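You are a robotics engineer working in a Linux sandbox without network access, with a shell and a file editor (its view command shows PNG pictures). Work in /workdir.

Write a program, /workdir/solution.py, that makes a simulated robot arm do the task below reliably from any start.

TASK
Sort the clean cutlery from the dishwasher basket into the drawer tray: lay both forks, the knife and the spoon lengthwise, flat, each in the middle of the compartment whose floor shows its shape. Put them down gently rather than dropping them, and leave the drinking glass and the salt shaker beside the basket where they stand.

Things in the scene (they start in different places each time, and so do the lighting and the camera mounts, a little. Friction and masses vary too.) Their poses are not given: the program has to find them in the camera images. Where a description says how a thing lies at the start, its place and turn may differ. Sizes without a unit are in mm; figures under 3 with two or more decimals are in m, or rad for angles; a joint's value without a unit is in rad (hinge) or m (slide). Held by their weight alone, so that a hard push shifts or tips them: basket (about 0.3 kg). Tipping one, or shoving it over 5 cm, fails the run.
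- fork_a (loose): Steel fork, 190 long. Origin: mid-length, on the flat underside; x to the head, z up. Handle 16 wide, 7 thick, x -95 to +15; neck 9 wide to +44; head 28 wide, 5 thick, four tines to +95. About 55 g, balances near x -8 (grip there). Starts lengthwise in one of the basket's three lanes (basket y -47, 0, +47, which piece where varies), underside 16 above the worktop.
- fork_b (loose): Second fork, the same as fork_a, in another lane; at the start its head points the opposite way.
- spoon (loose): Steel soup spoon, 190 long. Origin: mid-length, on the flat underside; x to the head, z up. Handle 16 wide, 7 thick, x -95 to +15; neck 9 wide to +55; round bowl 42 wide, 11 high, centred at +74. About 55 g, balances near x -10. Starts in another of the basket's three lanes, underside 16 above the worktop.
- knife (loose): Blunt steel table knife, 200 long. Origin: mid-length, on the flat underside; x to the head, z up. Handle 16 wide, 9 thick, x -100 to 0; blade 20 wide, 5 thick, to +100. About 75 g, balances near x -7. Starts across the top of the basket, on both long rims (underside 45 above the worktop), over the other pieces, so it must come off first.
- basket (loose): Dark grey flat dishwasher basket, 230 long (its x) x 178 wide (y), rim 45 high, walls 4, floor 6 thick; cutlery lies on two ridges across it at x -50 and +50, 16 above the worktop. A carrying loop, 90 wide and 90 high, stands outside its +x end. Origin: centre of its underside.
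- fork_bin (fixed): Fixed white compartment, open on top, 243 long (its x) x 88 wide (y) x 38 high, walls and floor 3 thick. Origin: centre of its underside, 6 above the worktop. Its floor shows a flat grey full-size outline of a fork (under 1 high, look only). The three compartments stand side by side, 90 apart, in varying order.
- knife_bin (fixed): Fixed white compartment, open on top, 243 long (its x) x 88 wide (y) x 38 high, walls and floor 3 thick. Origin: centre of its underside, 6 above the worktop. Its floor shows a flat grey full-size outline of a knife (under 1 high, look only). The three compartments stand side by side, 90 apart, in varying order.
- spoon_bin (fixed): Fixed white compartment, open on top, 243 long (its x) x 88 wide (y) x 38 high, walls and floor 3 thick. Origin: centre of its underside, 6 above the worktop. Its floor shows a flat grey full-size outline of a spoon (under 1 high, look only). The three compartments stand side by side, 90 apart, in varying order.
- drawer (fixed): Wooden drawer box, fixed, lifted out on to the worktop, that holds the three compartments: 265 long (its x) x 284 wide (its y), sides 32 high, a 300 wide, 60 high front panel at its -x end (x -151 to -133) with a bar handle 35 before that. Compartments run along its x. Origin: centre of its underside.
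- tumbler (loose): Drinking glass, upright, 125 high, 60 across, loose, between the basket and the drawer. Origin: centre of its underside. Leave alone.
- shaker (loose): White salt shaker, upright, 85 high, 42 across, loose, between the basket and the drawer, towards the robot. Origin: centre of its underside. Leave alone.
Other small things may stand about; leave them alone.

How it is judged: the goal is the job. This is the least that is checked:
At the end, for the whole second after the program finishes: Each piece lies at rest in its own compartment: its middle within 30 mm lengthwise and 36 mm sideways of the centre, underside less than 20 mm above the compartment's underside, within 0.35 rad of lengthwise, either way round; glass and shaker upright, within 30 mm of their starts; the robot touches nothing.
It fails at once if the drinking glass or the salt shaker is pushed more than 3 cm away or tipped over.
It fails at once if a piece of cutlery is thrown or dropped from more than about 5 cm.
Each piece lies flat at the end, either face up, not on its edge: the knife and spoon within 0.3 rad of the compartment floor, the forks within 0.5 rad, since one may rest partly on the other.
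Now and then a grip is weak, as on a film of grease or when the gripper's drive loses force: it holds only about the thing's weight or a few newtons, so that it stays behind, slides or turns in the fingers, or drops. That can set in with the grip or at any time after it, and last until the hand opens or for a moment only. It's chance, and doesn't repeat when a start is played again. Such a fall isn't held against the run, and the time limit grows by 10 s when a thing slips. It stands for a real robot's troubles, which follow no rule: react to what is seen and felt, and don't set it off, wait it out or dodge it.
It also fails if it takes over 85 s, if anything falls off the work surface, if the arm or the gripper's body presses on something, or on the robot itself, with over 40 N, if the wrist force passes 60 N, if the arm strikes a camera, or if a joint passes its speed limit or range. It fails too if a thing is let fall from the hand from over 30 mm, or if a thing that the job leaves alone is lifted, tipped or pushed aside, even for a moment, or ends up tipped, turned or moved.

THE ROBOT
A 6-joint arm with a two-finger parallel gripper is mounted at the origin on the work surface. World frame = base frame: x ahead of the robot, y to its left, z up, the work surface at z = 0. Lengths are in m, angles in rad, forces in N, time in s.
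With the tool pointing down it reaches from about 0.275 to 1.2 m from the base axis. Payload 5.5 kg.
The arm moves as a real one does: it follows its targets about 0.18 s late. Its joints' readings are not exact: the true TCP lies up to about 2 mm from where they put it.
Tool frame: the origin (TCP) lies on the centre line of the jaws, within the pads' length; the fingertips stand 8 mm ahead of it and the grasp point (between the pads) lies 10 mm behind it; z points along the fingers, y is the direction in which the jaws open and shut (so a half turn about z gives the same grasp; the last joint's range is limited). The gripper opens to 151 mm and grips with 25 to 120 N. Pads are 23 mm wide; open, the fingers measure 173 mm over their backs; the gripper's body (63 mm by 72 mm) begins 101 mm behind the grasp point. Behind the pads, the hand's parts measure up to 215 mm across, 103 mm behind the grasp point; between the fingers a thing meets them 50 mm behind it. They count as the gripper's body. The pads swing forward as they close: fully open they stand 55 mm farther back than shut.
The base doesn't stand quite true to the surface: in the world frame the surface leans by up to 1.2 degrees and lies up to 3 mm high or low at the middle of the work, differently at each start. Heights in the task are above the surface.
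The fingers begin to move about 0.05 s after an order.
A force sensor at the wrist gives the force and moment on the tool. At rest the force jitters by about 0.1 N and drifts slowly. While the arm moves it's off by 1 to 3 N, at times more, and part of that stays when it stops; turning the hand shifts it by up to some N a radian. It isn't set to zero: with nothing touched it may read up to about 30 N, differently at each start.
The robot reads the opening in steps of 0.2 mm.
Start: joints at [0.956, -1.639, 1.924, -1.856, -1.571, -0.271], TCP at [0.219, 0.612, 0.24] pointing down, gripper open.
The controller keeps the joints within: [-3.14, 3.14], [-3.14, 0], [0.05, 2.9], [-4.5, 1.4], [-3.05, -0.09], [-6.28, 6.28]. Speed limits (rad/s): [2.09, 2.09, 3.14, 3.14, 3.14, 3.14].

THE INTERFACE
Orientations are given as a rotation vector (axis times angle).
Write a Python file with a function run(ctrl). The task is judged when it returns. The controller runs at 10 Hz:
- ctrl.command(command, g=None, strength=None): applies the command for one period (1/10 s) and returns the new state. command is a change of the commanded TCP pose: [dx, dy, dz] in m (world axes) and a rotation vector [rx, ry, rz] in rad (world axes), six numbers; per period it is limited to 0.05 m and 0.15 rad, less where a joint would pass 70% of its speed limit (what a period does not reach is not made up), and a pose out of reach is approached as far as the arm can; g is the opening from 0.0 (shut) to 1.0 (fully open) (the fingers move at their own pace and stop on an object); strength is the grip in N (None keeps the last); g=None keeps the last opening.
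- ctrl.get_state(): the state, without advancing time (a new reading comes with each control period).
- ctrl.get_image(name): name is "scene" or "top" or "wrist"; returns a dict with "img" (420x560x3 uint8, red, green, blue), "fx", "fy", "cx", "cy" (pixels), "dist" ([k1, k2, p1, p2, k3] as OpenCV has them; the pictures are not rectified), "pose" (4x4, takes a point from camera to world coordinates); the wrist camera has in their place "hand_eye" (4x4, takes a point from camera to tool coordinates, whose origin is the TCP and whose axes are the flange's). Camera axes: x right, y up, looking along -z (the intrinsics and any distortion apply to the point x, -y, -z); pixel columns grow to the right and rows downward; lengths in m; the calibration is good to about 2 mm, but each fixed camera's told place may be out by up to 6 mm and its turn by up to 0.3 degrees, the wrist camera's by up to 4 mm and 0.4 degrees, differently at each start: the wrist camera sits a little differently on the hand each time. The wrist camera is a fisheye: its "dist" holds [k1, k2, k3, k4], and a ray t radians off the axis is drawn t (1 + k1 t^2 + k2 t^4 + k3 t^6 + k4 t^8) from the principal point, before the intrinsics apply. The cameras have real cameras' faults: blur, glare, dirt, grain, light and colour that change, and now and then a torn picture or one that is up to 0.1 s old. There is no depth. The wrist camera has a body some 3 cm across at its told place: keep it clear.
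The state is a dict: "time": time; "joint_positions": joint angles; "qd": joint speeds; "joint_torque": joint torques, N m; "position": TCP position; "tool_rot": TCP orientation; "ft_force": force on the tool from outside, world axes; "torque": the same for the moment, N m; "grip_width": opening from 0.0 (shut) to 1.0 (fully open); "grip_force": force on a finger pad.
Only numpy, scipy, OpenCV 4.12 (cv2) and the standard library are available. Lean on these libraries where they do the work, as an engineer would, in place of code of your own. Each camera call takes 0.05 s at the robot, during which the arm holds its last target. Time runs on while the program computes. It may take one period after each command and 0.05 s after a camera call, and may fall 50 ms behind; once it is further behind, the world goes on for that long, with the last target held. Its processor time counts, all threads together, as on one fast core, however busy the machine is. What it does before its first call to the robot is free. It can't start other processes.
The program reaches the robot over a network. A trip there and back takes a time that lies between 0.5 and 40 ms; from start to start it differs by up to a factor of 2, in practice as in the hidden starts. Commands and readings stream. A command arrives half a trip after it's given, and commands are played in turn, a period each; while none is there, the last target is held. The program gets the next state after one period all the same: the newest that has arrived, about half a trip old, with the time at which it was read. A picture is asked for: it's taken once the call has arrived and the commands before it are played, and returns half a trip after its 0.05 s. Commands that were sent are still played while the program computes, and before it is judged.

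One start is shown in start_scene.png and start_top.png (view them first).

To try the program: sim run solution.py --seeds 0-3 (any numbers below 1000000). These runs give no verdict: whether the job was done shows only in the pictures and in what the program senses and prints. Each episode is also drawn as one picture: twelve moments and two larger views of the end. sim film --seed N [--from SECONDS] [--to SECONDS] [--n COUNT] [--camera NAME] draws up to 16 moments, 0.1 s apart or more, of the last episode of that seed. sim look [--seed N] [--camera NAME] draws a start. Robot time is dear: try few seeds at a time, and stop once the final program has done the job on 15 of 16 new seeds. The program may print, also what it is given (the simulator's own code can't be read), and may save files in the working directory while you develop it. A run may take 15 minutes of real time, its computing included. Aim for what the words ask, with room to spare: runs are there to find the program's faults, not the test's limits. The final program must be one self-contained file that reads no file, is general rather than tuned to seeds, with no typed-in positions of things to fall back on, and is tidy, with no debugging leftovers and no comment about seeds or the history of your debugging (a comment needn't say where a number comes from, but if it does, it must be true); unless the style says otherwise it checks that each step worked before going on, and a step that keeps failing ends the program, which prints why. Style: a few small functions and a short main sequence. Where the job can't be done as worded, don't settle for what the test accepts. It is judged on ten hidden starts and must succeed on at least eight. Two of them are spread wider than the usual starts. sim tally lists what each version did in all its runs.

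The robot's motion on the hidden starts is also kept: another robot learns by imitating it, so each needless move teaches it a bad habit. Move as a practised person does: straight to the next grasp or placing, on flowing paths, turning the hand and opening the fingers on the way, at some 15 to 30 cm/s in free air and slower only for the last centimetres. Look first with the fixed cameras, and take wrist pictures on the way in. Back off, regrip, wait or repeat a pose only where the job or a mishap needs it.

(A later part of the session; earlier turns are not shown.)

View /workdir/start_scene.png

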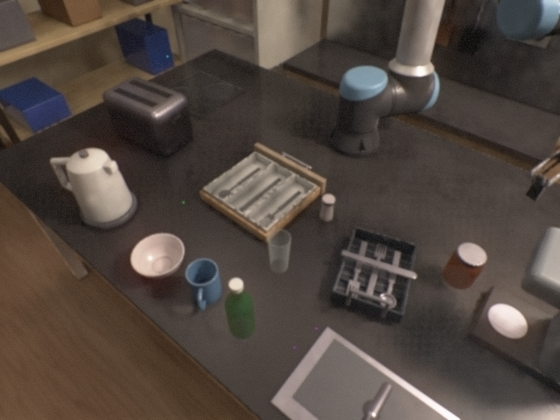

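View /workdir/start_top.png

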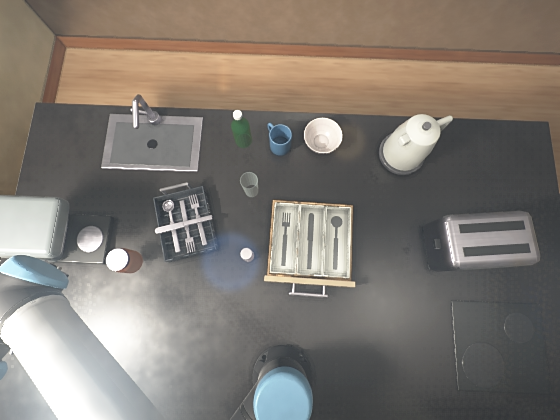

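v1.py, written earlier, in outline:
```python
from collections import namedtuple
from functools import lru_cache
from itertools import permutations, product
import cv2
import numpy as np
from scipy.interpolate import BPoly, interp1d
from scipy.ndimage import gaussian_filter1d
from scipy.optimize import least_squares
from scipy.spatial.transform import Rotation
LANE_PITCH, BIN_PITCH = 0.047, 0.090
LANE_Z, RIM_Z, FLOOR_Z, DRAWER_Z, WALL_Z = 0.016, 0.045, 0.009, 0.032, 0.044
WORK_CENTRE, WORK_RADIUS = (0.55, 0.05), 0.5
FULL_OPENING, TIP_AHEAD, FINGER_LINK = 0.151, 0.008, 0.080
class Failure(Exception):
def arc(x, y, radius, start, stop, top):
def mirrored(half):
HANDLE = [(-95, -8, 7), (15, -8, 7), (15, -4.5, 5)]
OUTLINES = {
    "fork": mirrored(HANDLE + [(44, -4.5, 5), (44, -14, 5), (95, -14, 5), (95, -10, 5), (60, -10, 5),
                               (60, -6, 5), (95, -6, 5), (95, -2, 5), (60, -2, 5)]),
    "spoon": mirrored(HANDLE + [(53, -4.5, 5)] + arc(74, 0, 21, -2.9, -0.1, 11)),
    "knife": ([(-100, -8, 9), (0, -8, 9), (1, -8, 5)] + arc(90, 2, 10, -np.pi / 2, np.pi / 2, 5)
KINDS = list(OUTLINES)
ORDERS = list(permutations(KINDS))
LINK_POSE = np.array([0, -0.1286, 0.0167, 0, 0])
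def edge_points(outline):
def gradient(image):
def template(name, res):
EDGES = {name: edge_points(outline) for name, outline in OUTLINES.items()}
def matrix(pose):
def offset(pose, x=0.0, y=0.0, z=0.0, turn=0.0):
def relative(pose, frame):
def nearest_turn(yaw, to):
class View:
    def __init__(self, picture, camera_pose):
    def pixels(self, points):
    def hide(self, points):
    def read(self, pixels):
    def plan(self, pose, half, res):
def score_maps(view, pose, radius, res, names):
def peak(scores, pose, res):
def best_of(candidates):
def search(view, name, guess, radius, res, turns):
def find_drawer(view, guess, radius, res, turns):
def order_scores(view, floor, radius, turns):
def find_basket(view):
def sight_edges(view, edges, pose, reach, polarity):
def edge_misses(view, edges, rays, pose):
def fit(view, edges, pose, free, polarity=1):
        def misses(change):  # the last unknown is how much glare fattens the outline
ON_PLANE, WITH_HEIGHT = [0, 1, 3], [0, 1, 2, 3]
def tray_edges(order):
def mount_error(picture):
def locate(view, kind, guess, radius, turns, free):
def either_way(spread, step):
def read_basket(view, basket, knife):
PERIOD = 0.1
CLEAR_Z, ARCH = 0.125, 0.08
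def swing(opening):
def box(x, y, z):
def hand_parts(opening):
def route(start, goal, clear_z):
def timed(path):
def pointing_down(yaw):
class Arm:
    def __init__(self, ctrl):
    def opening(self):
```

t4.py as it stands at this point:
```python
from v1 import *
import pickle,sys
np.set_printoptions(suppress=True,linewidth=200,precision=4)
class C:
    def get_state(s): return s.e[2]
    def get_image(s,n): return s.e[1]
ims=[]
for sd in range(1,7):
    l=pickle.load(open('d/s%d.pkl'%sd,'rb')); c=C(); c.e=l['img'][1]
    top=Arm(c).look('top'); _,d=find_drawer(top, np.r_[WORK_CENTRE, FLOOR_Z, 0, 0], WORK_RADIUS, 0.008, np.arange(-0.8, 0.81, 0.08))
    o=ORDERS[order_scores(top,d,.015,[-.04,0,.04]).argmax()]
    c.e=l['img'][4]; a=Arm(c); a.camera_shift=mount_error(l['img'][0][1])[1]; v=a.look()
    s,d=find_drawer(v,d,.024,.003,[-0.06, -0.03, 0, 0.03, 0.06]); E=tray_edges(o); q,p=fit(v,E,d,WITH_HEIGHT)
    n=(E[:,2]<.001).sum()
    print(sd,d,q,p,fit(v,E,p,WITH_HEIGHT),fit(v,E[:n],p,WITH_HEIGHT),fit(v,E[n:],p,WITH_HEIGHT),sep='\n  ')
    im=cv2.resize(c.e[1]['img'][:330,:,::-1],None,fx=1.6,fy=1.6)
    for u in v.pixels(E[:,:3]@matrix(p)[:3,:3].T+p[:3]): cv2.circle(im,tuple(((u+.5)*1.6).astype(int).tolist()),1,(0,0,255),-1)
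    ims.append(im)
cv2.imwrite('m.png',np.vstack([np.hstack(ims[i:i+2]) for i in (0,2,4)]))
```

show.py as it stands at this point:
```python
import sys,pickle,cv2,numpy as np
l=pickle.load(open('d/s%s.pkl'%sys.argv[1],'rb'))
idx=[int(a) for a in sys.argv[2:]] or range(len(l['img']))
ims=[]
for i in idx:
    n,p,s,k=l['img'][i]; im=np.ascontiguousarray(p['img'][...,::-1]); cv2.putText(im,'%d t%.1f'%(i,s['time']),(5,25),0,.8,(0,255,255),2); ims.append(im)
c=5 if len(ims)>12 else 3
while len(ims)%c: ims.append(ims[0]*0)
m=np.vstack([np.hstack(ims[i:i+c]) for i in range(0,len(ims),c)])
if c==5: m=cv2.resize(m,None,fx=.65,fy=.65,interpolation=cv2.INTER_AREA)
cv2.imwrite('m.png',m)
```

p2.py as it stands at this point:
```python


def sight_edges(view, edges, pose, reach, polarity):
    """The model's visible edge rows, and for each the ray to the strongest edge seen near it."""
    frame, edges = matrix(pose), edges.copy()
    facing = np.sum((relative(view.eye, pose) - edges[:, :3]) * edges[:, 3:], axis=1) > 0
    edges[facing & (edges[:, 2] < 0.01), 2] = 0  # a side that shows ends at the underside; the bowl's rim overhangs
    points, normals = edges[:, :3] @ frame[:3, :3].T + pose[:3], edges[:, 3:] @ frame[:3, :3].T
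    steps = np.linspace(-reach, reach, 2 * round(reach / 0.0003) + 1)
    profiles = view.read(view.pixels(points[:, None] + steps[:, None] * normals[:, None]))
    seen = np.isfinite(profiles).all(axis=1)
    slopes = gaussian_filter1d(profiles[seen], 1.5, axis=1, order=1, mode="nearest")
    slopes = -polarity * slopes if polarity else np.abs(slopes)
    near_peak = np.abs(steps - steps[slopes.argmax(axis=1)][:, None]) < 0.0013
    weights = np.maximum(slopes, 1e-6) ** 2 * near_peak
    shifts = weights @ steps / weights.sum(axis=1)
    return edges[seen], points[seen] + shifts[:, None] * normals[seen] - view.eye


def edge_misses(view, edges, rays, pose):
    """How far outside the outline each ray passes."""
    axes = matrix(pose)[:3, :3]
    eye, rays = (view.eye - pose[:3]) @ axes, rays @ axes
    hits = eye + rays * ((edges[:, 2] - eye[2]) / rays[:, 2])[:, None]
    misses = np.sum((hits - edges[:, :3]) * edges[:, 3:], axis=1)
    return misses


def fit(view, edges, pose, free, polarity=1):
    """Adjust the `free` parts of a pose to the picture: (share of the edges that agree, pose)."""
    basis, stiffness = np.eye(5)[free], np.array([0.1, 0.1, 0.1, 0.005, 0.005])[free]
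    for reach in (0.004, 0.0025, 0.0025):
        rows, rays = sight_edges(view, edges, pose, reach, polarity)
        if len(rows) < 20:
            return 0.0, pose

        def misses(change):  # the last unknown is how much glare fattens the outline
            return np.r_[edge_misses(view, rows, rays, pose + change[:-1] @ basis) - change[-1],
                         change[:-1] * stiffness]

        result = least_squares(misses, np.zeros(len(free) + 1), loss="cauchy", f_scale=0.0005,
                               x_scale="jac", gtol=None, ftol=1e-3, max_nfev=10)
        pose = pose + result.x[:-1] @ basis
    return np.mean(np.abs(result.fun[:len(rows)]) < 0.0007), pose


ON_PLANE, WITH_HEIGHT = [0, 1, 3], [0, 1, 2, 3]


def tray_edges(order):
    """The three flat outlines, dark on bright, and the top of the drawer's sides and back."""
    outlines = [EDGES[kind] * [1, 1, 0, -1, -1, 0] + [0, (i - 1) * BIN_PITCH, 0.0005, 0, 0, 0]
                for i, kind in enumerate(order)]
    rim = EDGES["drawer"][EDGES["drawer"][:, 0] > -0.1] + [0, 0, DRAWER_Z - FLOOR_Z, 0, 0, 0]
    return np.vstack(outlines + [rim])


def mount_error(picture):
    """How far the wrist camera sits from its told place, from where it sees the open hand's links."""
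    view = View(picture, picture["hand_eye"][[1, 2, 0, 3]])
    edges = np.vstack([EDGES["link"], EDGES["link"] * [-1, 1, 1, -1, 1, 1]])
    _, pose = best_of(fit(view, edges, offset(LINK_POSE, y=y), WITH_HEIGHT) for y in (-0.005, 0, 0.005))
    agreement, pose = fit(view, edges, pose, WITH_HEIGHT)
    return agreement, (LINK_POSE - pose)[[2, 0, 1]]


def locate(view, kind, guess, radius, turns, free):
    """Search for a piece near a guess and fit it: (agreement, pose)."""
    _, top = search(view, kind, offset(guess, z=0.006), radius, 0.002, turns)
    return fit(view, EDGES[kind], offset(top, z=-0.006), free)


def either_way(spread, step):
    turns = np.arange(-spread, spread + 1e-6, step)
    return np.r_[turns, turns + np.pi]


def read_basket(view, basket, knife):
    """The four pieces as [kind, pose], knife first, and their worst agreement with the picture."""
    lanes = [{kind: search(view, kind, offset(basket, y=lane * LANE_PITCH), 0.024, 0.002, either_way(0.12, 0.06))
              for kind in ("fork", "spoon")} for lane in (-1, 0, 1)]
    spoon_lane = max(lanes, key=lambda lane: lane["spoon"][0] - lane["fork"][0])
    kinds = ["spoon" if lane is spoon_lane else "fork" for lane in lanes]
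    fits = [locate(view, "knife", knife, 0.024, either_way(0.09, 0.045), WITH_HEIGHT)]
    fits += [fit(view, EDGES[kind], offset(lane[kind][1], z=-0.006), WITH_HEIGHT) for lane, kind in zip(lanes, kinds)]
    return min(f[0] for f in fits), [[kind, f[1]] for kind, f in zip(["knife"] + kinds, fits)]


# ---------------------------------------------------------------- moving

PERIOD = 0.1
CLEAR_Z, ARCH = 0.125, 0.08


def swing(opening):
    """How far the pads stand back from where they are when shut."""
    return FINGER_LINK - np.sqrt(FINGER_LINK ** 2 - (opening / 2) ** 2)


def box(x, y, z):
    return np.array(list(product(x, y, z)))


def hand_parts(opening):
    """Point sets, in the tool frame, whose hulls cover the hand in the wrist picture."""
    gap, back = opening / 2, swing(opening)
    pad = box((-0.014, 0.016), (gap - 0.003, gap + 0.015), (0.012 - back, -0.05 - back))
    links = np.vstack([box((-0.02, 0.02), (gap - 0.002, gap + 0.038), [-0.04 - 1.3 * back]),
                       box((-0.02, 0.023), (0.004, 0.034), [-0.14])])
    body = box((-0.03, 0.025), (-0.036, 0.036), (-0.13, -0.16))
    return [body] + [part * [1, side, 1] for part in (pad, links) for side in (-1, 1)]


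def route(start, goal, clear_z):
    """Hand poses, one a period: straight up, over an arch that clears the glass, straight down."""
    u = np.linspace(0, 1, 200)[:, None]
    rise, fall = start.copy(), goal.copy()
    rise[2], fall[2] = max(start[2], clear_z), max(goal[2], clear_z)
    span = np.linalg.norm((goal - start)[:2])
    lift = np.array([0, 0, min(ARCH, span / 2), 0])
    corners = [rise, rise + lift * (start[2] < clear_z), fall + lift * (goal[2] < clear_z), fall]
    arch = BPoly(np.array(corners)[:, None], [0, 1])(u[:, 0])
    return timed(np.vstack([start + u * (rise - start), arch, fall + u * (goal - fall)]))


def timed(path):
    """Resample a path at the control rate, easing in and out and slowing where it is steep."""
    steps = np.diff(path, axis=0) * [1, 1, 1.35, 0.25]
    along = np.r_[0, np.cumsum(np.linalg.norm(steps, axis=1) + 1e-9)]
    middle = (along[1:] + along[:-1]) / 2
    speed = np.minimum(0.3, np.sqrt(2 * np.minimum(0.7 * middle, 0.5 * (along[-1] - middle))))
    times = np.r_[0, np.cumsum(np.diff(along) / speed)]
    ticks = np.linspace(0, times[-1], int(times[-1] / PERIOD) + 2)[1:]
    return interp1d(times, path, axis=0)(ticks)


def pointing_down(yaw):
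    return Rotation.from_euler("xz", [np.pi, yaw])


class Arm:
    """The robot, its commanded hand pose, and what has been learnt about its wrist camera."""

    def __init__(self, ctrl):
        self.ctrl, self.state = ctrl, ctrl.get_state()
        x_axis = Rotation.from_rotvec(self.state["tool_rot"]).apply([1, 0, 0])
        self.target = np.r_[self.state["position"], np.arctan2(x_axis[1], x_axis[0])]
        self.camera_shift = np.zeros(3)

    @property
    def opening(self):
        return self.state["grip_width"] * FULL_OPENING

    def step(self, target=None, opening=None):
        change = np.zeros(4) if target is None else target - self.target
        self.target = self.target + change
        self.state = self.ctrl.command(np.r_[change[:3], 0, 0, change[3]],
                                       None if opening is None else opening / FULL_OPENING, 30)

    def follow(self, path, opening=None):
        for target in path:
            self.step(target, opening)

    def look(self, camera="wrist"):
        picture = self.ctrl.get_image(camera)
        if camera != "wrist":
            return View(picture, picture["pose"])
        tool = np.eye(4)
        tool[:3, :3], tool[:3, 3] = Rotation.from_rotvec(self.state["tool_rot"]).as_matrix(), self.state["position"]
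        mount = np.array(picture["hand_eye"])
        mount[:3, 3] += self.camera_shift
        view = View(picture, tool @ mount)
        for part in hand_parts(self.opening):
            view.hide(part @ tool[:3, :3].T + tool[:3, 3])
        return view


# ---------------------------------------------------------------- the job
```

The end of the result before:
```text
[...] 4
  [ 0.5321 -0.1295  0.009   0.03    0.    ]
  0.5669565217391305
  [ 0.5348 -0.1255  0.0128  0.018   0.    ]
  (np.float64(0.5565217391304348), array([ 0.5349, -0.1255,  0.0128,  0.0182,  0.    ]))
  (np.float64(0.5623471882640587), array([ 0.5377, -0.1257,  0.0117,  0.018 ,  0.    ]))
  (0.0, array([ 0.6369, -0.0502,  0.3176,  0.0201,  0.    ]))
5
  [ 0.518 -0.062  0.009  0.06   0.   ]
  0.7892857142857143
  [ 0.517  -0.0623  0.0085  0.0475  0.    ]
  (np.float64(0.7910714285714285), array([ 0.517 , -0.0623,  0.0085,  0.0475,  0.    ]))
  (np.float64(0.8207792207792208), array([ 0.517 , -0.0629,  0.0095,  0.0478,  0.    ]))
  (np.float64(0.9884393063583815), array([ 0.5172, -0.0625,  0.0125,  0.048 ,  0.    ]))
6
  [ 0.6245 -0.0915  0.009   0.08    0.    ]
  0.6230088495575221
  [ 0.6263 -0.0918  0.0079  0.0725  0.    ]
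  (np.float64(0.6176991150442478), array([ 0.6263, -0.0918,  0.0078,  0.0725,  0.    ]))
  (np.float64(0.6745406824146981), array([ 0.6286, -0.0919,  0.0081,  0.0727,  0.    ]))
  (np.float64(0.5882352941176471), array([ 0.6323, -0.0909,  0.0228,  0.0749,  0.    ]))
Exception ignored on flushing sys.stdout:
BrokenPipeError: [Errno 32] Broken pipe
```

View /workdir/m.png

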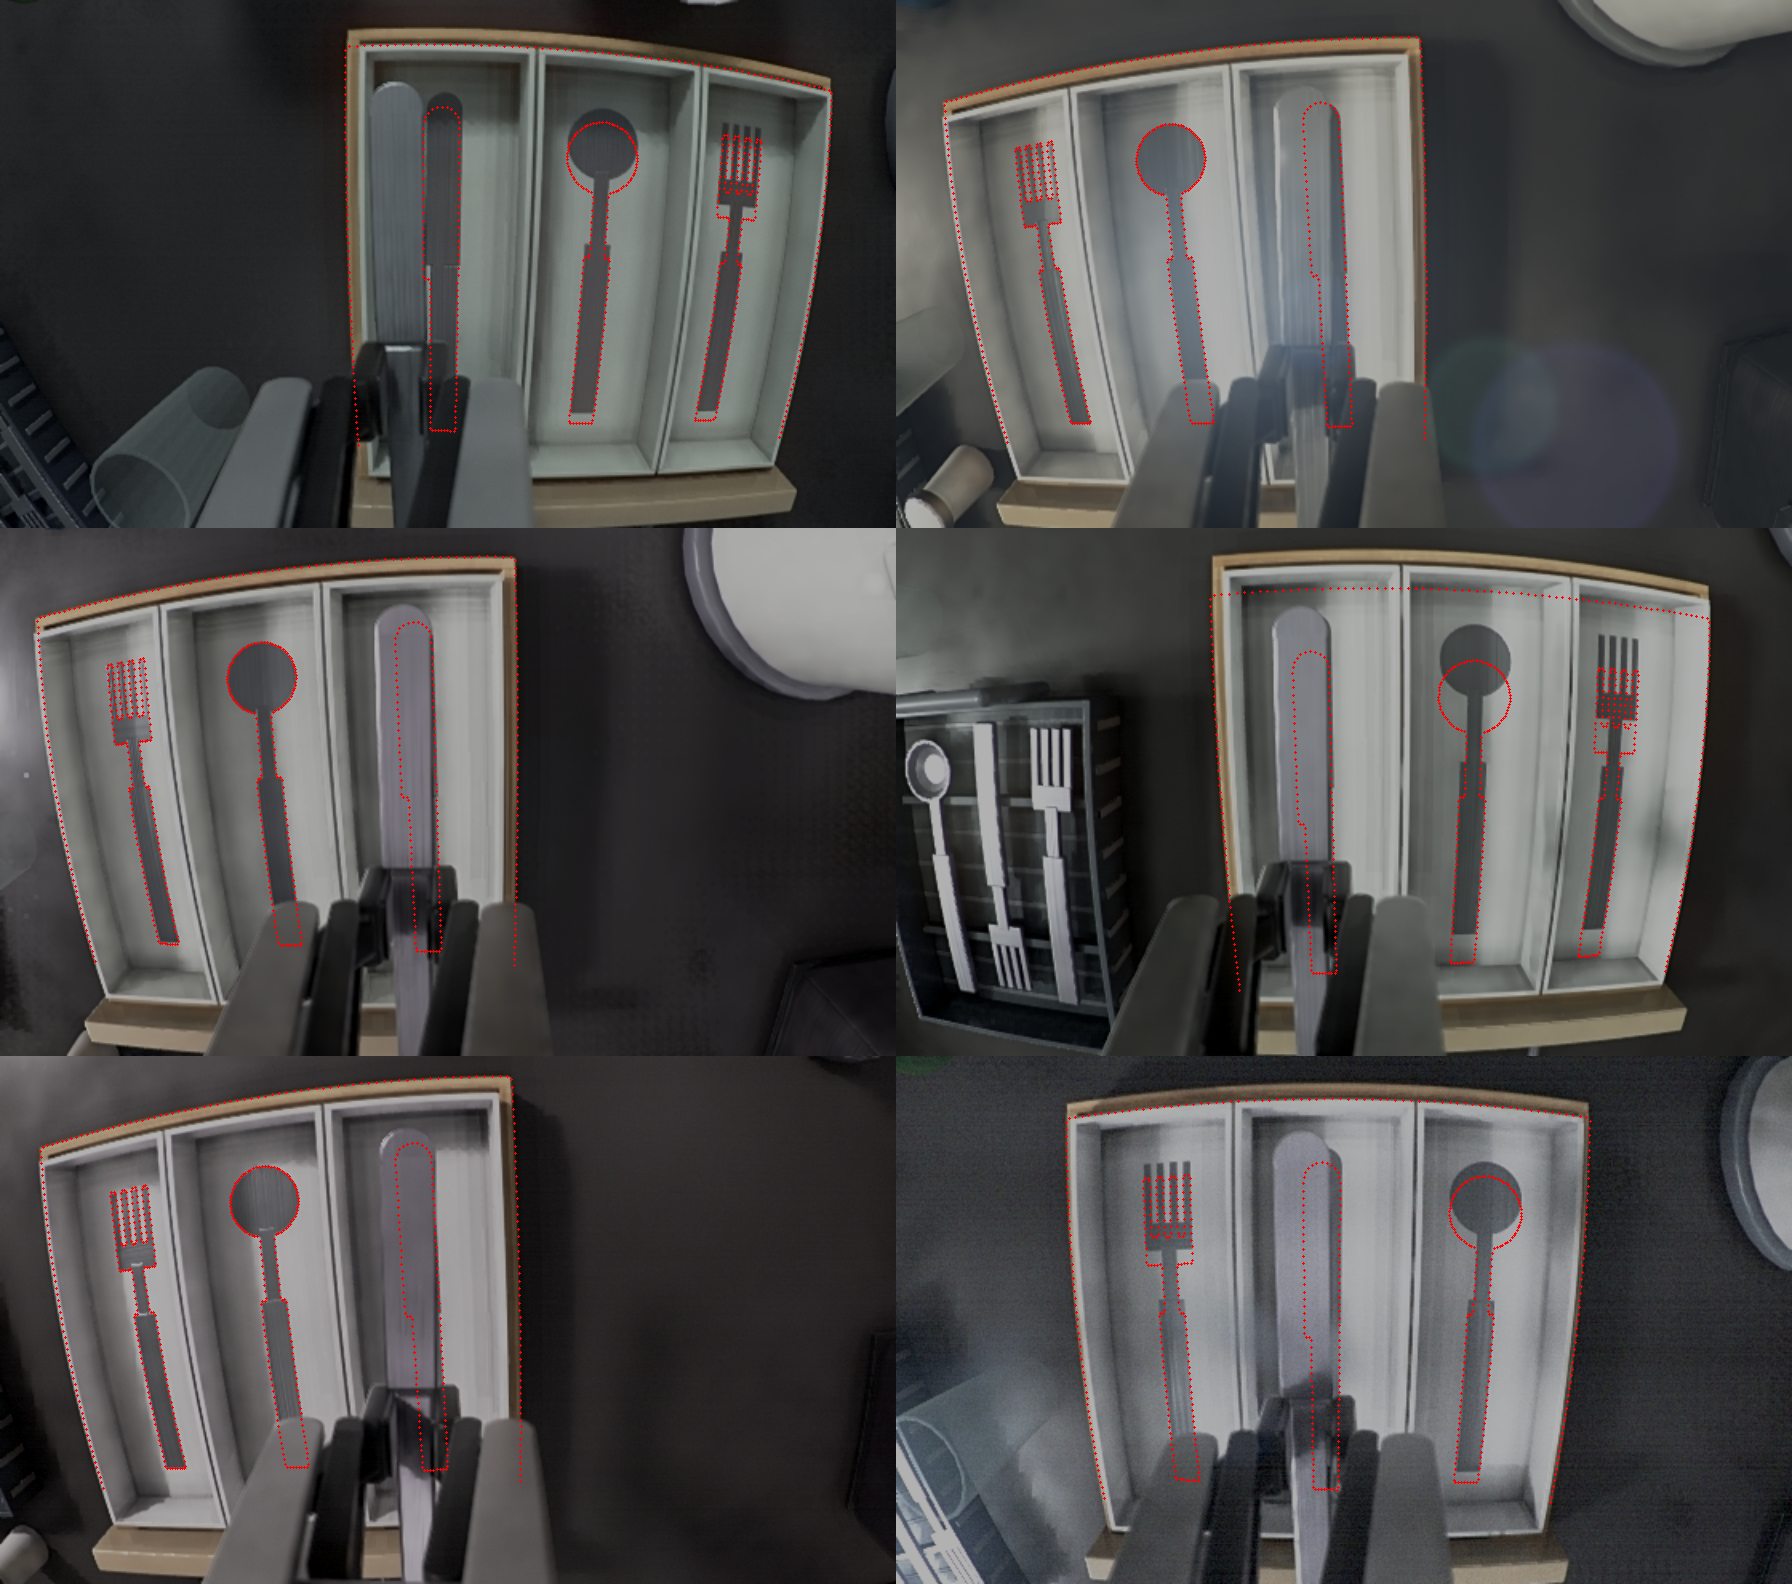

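```bash
cd /workdir; python3 - <<'E'
s=open('p2.py').read()
s=s.replace('''def mount_error(''','''def read_tray(view, guess, order):
    """The exact pose of the tray's floor near a guess: (agreement, pose)."""
    found, radius, res = [], 0.024, 0.003
    for turn in np.arange(-0.06, 0.061, 0.03):
        floor = offset(guess, turn=turn)
        total = score_maps(view, offset(floor, z=DRAWER_Z - FLOOR_Z), radius, res, ["drawer"])[0] / 2
        for i, kind in enumerate(order):
            total -= score_maps(view, offset(floor, y=(i - 1) * BIN_PITCH), radius, res, [kind])[0]
        found.append(peak(total, floor, res))
    return fit(view, tray_edges(order), best_of(found)[1], WITH_HEIGHT)


def mount_error(''')
open('p2.py','w').write(s)
E
cat p1.py p2.py p3.py > v1.py
cat > t4.py <<'E'
from v1 import *
import pickle,sys,time
np.set_printoptions(suppress=True,linewidth=200,precision=1,legacy='1.25')
class C:
    def get_state(s): return s.e[2]
    def get_image(s,n): return s.e[1]
g0=pickle.load(open('d/g0.pkl','rb'))
for sd in range(0,7):
    l=pickle.load(open('d/s%d.pkl'%sd,'rb')); c=C()
    if sd==0: l['img'].insert(0,('wrist',g0['wrist'][0],g0['s'],0)); l['img'].pop(4)
    c.e=l['img'][1]
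    top=Arm(c).look('top'); _,d=find_drawer(top, np.r_[WORK_CENTRE, FLOOR_Z, 0, 0], WORK_RADIUS, 0.008, np.arange(-0.8, 0.81, 0.08))
    o=ORDERS[order_scores(top,d,.015,[-.04,0,.04]).argmax()]
    sh=mount_error(l['img'][0][1])[1]
    def V(i,st=None):
        c.e=list(l['img'][i]); 
        if st: c.e[2]=st
        a=Arm(c); a.camera_shift=sh; return a.look()
    v=V(4); t=time.time(); q,p=read_tray(v,d,o); t=time.time()-t; E=tray_edges(o); n=(E[:,2]<.001).sum()
    q2,p2=fit(v,E[:n],p,WITH_HEIGHT)
    rows,rays=sight_edges(v,E[n:],p2,.003,1); m=edge_misses(v,rows,rays,p2)*1e3
    print(sd,'sh',sh*1e3,'top err',(d-p)[:4]*1e3,round(q,2),p[:4]*1e3,round(q2,2),p2[:4]*1e3,'rim L R far',np.array([np.median(m[k]) for k in (rows[:,4]>.5,rows[:,4]<-.5,rows[:,3]>.5)]),round(t,2))
    if sd in (0,4): continue
    _,b=find_basket(top);_, k = search(top, "bar", offset(b, z=0.03, turn=np.pi / 2), 0.09, 0.003, np.arange(-0.2, 0.21, 0.05));k[2]=.045
    qb,P=read_basket(V(2),b,k)
    for j,i in enumerate((6,9,12)):
        k=l['img'][i][3]; S=[l['st'][k-1][1],l['img'][i][2],l['st'][k][1]]
        kind,pose=P[j+1]; best=[]
        for tt in np.arange(-.1,.16,.01):
            ts=[s['time'] for _,s in l['st']]+[S[1]['time']]; ps=[s['position'] for _,s in l['st']]+[S[1]['position']]
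            st=dict(S[1],position=interp1d(ts,ps,axis=0)(S[0]['time']+tt)); v=V(i,st); tot=[]
            for kk,pp in P[j+1:]:
                rows,rays=sight_edges(v,EDGES[kk],pp,.004,1); tot+=list(np.minimum(abs(edge_misses(v,rows,rays,pp)),.002))
            best.append((round(np.mean(tot)*1e3,2),round(tt,2)))
        print('    ',[round(s['time']-S[0]['time'],3) for s in S],min(best))
E
python3 t4.py
```

```text
0 sh [ 1.5 -1.2  1.8] top err [  5.5   0.5  -2.6 -36.4] 0.67 [440.5 -94.5  11.6  36.4] 0.76 [440.7 -95.2  12.6  35.7] rim L R far [ 2.4 -0.8  0.1] 0.06
1 sh [1.8 1.7 0.5] top err [-3.8 13.9  2.1 11. ] 0.8 [ 654.9 -124.3    6.9   69. ] 0.85 [ 654.6 -124.6    6.2   71.3] rim L R far [0.  0.8 0.7] 0.06
     [0.0, 0.092, 0.192] (1.24, -0.01)
     [0.0, 0.092, 0.192] (1.09, 0.01)
     [0.0, 0.1, 0.2] (0.85, -0.0)
2 sh [ 2.5 -0.5 -0.1] top err [  5.6   6.8   2.3 -42.1] 0.8 [ 588.1 -112.8    6.7  -37.9] 0.9 [ 588.1 -113.2    7.4  -38.7] rim L R far [ 1.9 -0.8 -0.1] 0.08
     [0.0, 0.083, 0.183] (1.37, -0.01)
     [0.0, 0.092, 0.192] (1.02, -0.02)
     [0.0, 0.083, 0.183] (0.87, -0.01)
3 sh [-0.8 -0.2  2. ] top err [  2.4   0.    0.4 -24.5] 0.76 [ 608.2 -105.7    8.6  104.5] 0.83 [ 608.5 -105.9    8.9  107.8] rim L R far [ 2.2 -0.5 -0.4] 0.07
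     [0.0, 0.083, 0.183] (1.28, -0.1)
     [0.0, 0.083, 0.183] (1.22, -0.06)
     [0.0, 0.083, 0.183] (0.73, -0.03)
4 sh [-0.9 -0.5 -2.9] top err [ -5.7  -0.8  -3.5 -15.5] 0.81 [ 555.7 -125.2   12.5   15.5] 0.82 [ 555.6 -125.3   12.    17.1] rim L R far [0.  0.5 0.3] 0.07
5 sh [-2.4 -1.7 -2.1] top err [  1.    0.3   0.5 -47.5] 0.79 [517.  -62.3   8.5  47.5] 0.82 [517.  -62.9   9.5  47.8] rim L R far [ 1.6 -1.1 -0.3] 0.07
     [0.0, 0.1, 0.2] (1.17, -0.02)
     [0.0, 0.092, 0.192] (0.96, -0.0)
     [0.0, 0.092, 0.192] (0.99, 0.01)
6 sh [-0.7 -0.5  3.8] top err [-1.5  3.4  1.1  7.5] 0.79 [634.8 -91.2   7.9  72.5] 0.85 [634.7 -91.4   7.7  74. ] rim L R far [ 0.8 -2.2  0.1] 0.08
     [0.0, 0.083, 0.183] (1.01, -0.02)
     [0.0, 0.083, 0.183] (1.03, -0.02)
     [0.0, 0.075, 0.175] (1.04, -0.01)
```

```bash
cd /workdir; cat > pk.py <<'E'
import sys,pickle,numpy as np
np.set_printoptions(suppress=True,linewidth=200)
for sd in sys.argv[1:]:
    l=pickle.load(open('d/s%s.pkl'%sd,'rb'))['st']
    F=np.array([s['ft_force'] for a,s in l]); 
    from scipy.ndimage import median_filter
    D=F-median_filter(F,(31,1),mode='nearest'); n=np.linalg.norm(D,axis=1)
    print(sd,[('%.1f'%l[i][1]['time'],D[i].round().astype(int).tolist()) for i in range(1,len(n)-1) if n[i]>8 and n[i]>=n[i-1] and n[i]>n[i+1]])
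E
python3 pk.py 1 2 3 5 6; python3 show.py 1 6 7 9 10 12 13; python3 - <<'E'
import cv2,pickle,numpy as np
m=cv2.imread('m.png'); l=pickle.load(open('d/s6.pkl','rb'))['img']
cv2.imwrite('m.png',np.vstack([m,np.hstack([l[i][1]['img'][...,::-1] for i in (6,7,8)])]))
E
```

View /workdir/m.png

```text
1 [('11.0', [-4, 1, 8]), ('14.8', [-2, -1, 8]), ('20.4', [-6, 3, 13]), ('21.2', [-1, 9, -9]), ('25.0', [-1, -1, 8]), ('30.8', [-5, 3, 9]), ('31.5', [3, -35, -33]), ('35.5', [-2, -1, 8]), ('40.9', [-4, 2, 7])]
2 [('11.1', [-6, 3, 14]), ('15.2', [-2, 0, 9]), ('19.7', [-6, 2, 12]), ('20.4', [2, 22, -20]), ('23.4', [-2, 0, 9]), ('27.9', [-7, 2, 13]), ('28.7', [1, -16, -14]), ('31.7', [-2, 0, 8]), ('37.0', [-8, 3, 17])]
3 [('11.1', [-6, 3, 14]), ('15.2', [-2, -1, 9]), ('19.9', [-4, 1, 9]), ('20.7', [-2, 12, -15]), ('32.9', [-2, -1, 9]), ('38.0', [-9, 2, 16])]
5 [('11.9', [-8, 3, 11]), ('15.7', [-2, 0, 8]), ('21.0', [-8, 2, 12]), ('24.6', [-2, 0, 8]), ('29.5', [-10, 1, 15]), ('30.2', [0, 17, -16]), ('33.1', [-1, -1, 8]), ('37.9', [-13, 1, 19])]
6 [('10.6', [-5, 2, 11]), ('14.3', [-2, 0, 9]), ('18.5', [-7, 2, 14]), ('19.3', [-1, 18, -19]), ('22.1', [-2, 0, 8]), ('26.3', [-6, 1, 12]), ('27.1', [1, -16, -17]), ('30.0', [-2, -1, 9]), ('35.1', [-4, 2, 9])]
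```

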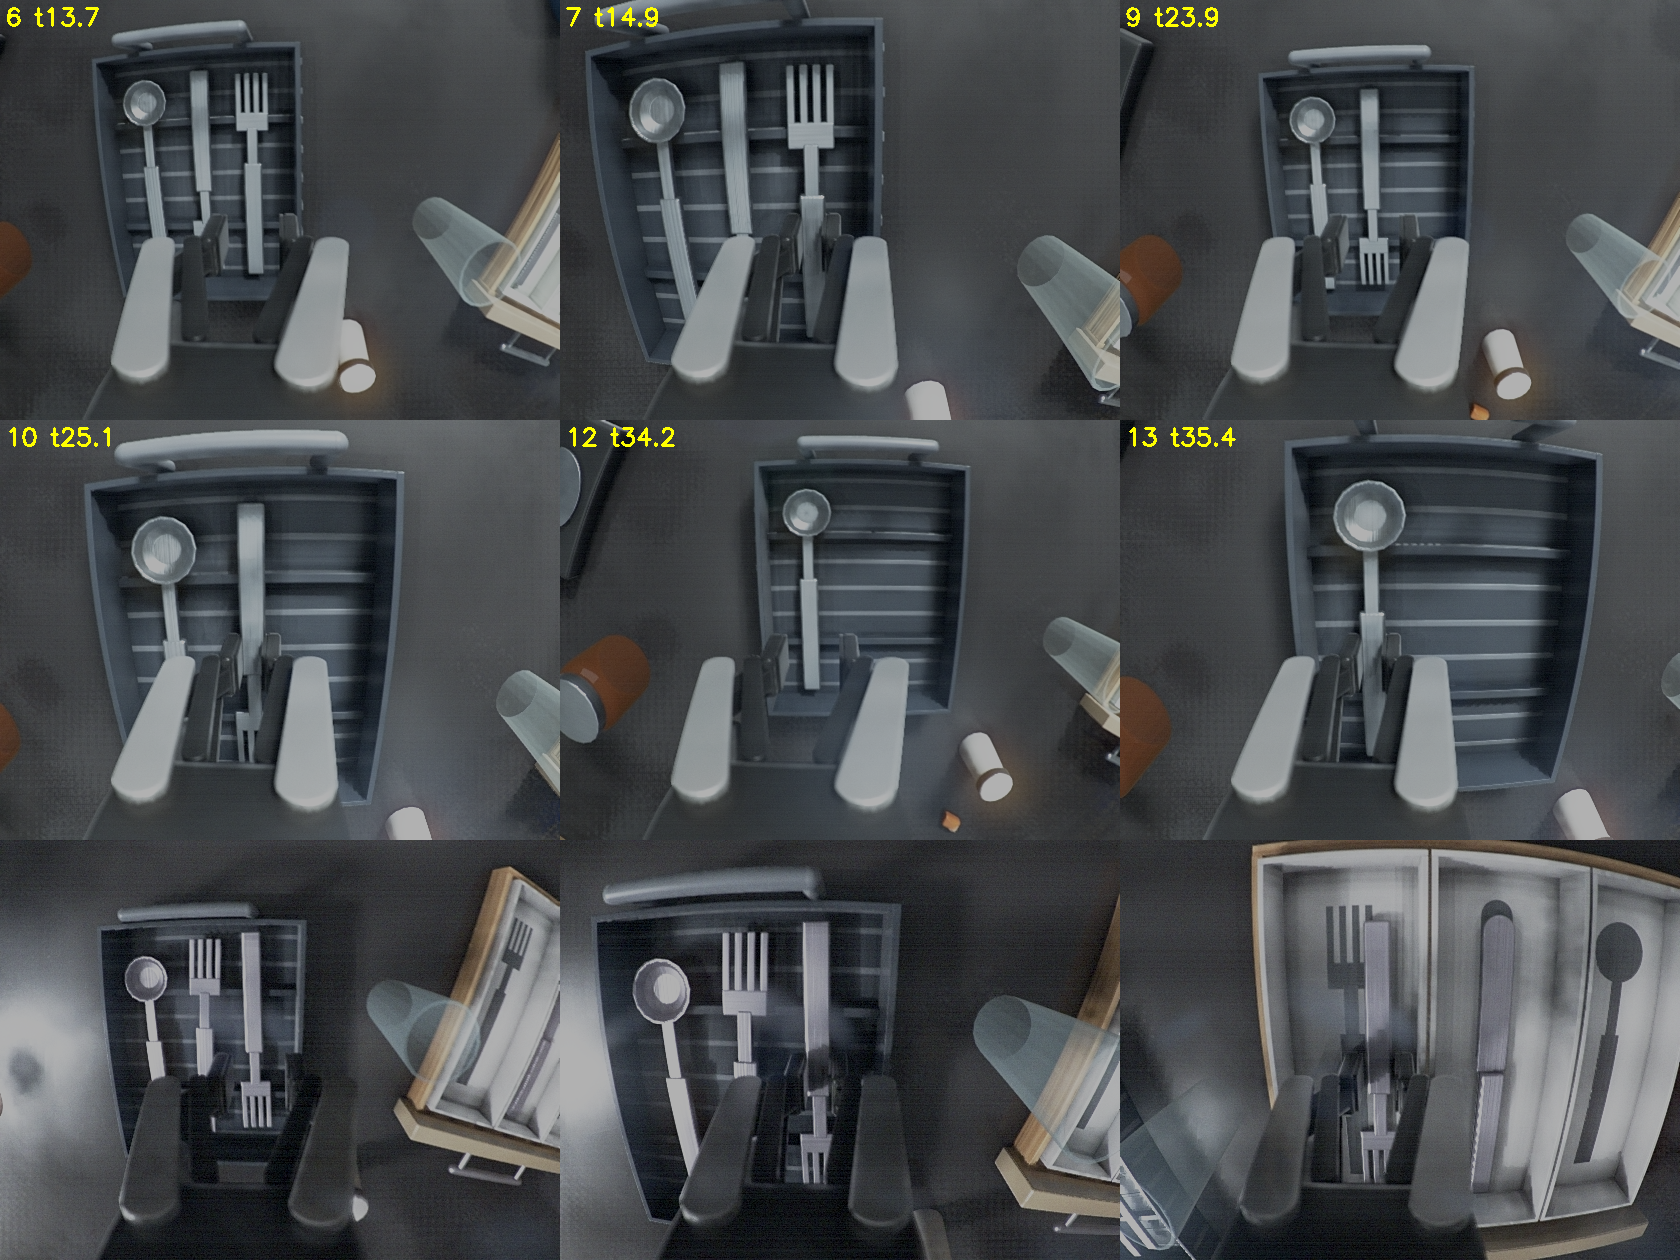

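```bash
cd /workdir; cat > t5.py <<'E'
from v1 import *
import pickle,time
for n,r in (('glass',30),('shaker',21)): OUTLINES[n]=arc(0,0,r,0,2*np.pi*11/12,0)
def upright(view,name,h,c):
    pose=np.r_[c,0,0,0]; res=.003
    m=[score_maps(view,offset(pose,z=z),.22,res,[name])[0] for z in (0,h/2,h)]
    return peak((m[0]+m[1]+2*m[2])/4,pose,res)
pic=pickle.load(open('d/g0.pkl','rb'))['top'][0]
ims=[]
for i in list(range(1,29))+list(range(100,120)):
    if i<100: im=cv2.imread('pics/look_%d.png'%i); pic['img']=im[...,::-1]
    else: pic=pickle.load(open('d/s%d.pkl'%i,'rb'))['img'][2][1]; im=pic['img'][...,::-1].copy()
    v=View(pic,pic['pose'])
    _,d=find_drawer(v, np.r_[WORK_CENTRE, FLOOR_Z, 0, 0], WORK_RADIUS, 0.008, np.arange(-0.8, 0.81, 0.08)); _,b=find_basket(v)
    v.hide(np.array([offset(d,x,y,.02)[:3] for x in(-.16,.14) for y in (-.15,.15)]))
    v.hide(np.array([offset(b,x,y,.02)[:3] for x in(-.115,.13) for y in (-.095,.095)]))
    o=[]
    for n,r,h,col in (('shaker',.021,.085,(0,255,0)),('glass',.03,.125,(0,0,255))):
        s,p=upright(v,n,h,(d+b)[:2]/2); o.append(round(s,2))
        P=np.array([p[:3]+[1.3*r*np.cos(a),1.3*r*np.sin(a),z] for z in (0,h) for a in np.arange(0,6.3,.4)])
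        cv2.polylines(im,[cv2.convexHull(v.pixels(P)).astype(np.int32)],True,col); v.hide(P)
    print(i,o,end='; ')
    ims.append(cv2.resize(im[110:310,170:350],None,fx=1.25,fy=1.25))
cv2.imwrite('m.png',np.vstack([np.hstack(ims[i:i+8]) for i in range(0,48,8)]))
E
python3 t5.py; cat > t6.py <<'E'
from v1 import *
import pickle
np.set_printoptions(suppress=True,linewidth=200,precision=1,legacy='1.25')
class C:
    def get_state(s): return s.e[2]
    def get_image(s,n): return s.e[1]
for sd in (1,2,3,5,6):
    l=pickle.load(open('d/s%d.pkl'%sd,'rb')); c=C(); c.e=l['img'][1]
    top=Arm(c).look('top'); sh=mount_error(l['img'][0][1])[1]
    def V(i):
        c.e=list(l['img'][i]); c.e[2]=l['st'][c.e[3]-1][1]
        a=Arm(c); a.camera_shift=sh; return a.look()
    _,b=find_basket(top);_, k = search(top, "bar", offset(b, z=0.03, turn=np.pi / 2), 0.09, 0.003, np.arange(-0.2, 0.21, 0.05));k[2]=.045
    qb,P=read_basket(V(2),b,k)
    for j,i in enumerate((6,9,12)):
        k=l['img'][i][3]; vel=(l['st'][k-1][1]['position']-l['st'][k-2][1]['position'])*10
        kind,pose=P[j+1]; q,p=locate(V(i),kind,pose,.012,[-.04,0,.04],WITH_HEIGHT); q,p=fit(V(i),EDGES[kind],p,WITH_HEIGHT)
        print(sd,kind,round(q,2),(p-pose)[:4]*1e3,'vel',vel*1e3,'dt',round(-(p-pose)[2]/vel[2],3))
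E
python3 t6.py
```

View /workdir/m.png

```text
1 [0.82, 0.38]; 2 [0.73, 0.31]; 3 [0.81, 0.33]; 4 [0.89, 0.37]; 5 [0.79, 0.36]; 6 [0.79, 0.28]; 7 [0.78, 0.32]; 8 [0.8, 0.32]; 9 [0.26, 0.3]; 10 [0.74, 0.29]; 11 [0.82, 0.44]; 12 [0.79, 0.35]; 13 [0.79, 0.29]; 14 [0.85, 0.26]; 15 [0.76, 0.31]; 16 [0.88, 0.32]; 17 [0.82, 0.29]; 18 [0.79, 0.35]; 19 [0.7, 0.36]; 20 [0.78, 0.3]; 21 [0.75, 0.26]; 22 [0.75, 0.39]; 23 [0.73, 0.26]; 24 [0.83, 0.33]; 25 [0.73, 0.3]; 26 [0.8, 0.41]; 27 [0.79, 0.33]; 28 [0.83, 0.31]; 100 [0.77, 0.36]; 101 [0.76, 0.32]; 102 [0.77, 0.33]; 103 [0.79, 0.3]; 104 [0.85, 0.39]; 105 [0.83, 0.35]; 106 [0.75, 0.36]; 107 [0.77, 0.38]; 108 [0.82, 0.29]; 109 [0.78, 0.29]; 110 [0.79, 0.29]; 111 [0.9, 0.34]; 112 [0.74, 0.26]; 113 [0.83, 0.35]; 114 [0.83, 0.3]; 115 [0.63, 0.34]; 116 [0.76, 0.26]; 117 [0.62, 0.25]; 118 [0.77, 0.34]; 119 [0.82, 0.33]; 1 fork 0.81 [-0.5 -1.7  7.4 -3.8] vel [ -49.2  115.  -172.9] dt 0.043
1 fork 0.81 [ 0.4 -2.5  9.4 -4.5] vel [ -46.1  158.2 -155.3] dt 0.06
1 spoon 0.97 [ 0.3 -2.2  9.8 -8.9] vel [ -63.6  165.8 -151.1] dt 0.065
2 fork 0.91 [-3.8 -0.6  3.4  4.7] vel [ -42.6  123.7 -171.7] dt 0.02
2 fork 0.92 [-2.4  0.2  7.8  8.6] vel [ -61.5  104.3 -177.2] dt 0.044
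2 spoon 0.96 [-2.  -0.1  6.8  2. ] vel [ -58.3  113.3 -175.6] dt 0.039
3 fork 0.9 [-2.8  1.5  0.5 11.2] vel [ -26.7  117.6 -177.8] dt 0.003
3 spoon 0.94 [-1.8  2.  10.7 13.4] vel [ -36.   113.  -183.6] dt 0.059
3 fork 0.93 [-1.6  2.3  4.9  8.6] vel [ -27.7  122.3 -178.6] dt 0.028
5 spoon 0.74 [-1.4 -1.3  8.5 -6.5] vel [ -13.   137.5 -171.7] dt 0.049
5 fork 0.77 [-1.3 -1.8  7.9  1.2] vel [ -16.6  152.  -171.1] dt 0.046
5 fork 0.78 [-0.3 -2.1 10.1  2.9] vel [  -8.3  124.6 -178.2] dt 0.057
6 fork 0.81 [-4.6 -1.   6.5  3.5] vel [ -41.1  125.7 -176.9] dt 0.037
6 fork 0.92 [-4.2 -0.7  6.  -4.6] vel [ -52.9   95.9 -181.7] dt 0.033
6 spoon 0.96 [-2.7 -1.1  6.7 -2. ] vel [ -66.3  110.9 -177.6] dt 0.038
```

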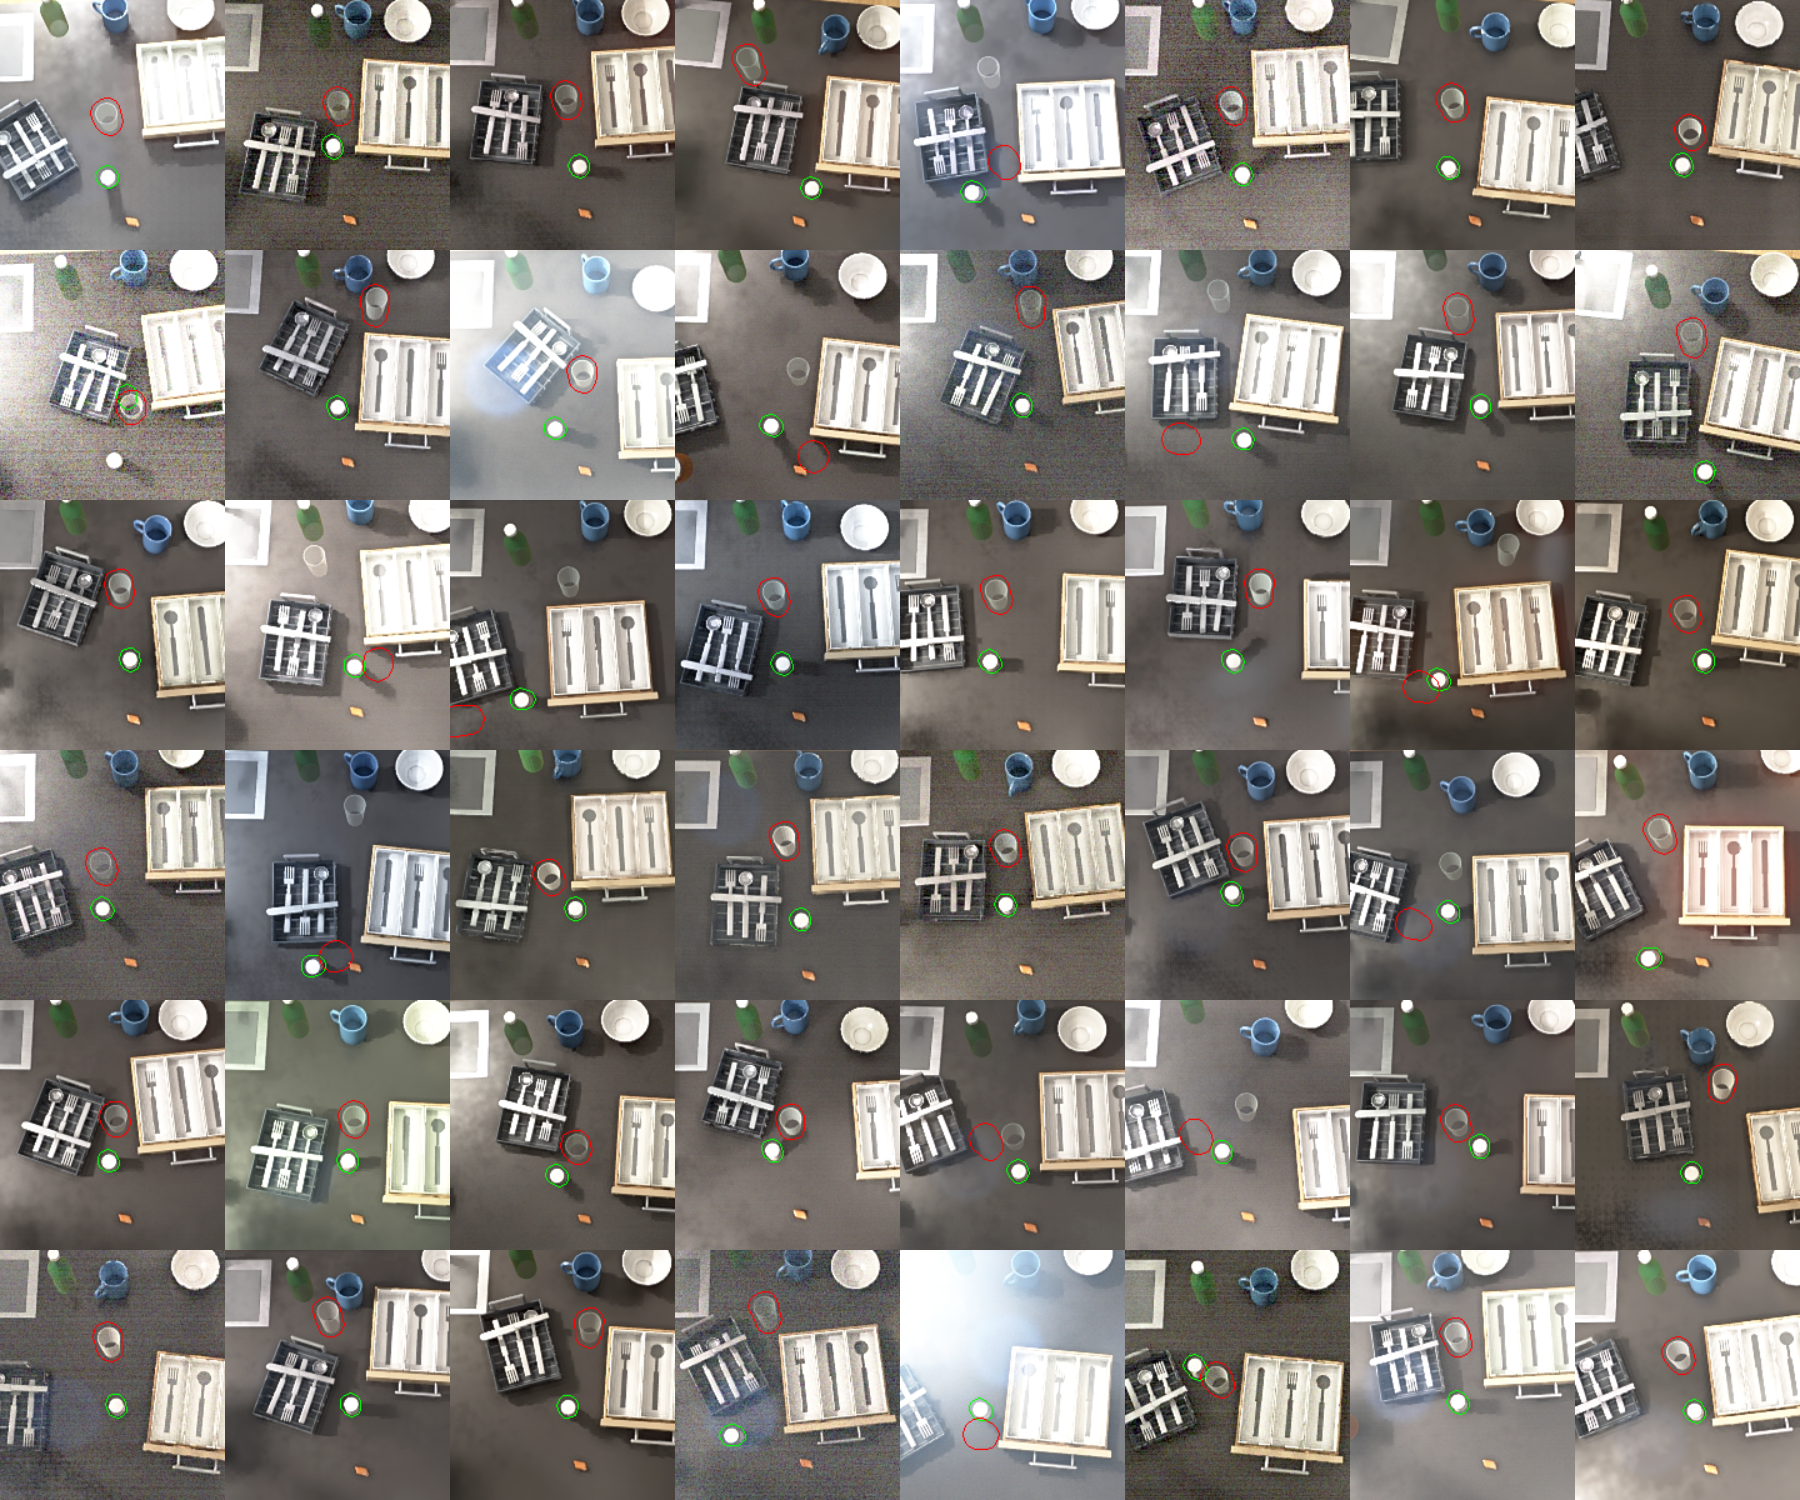

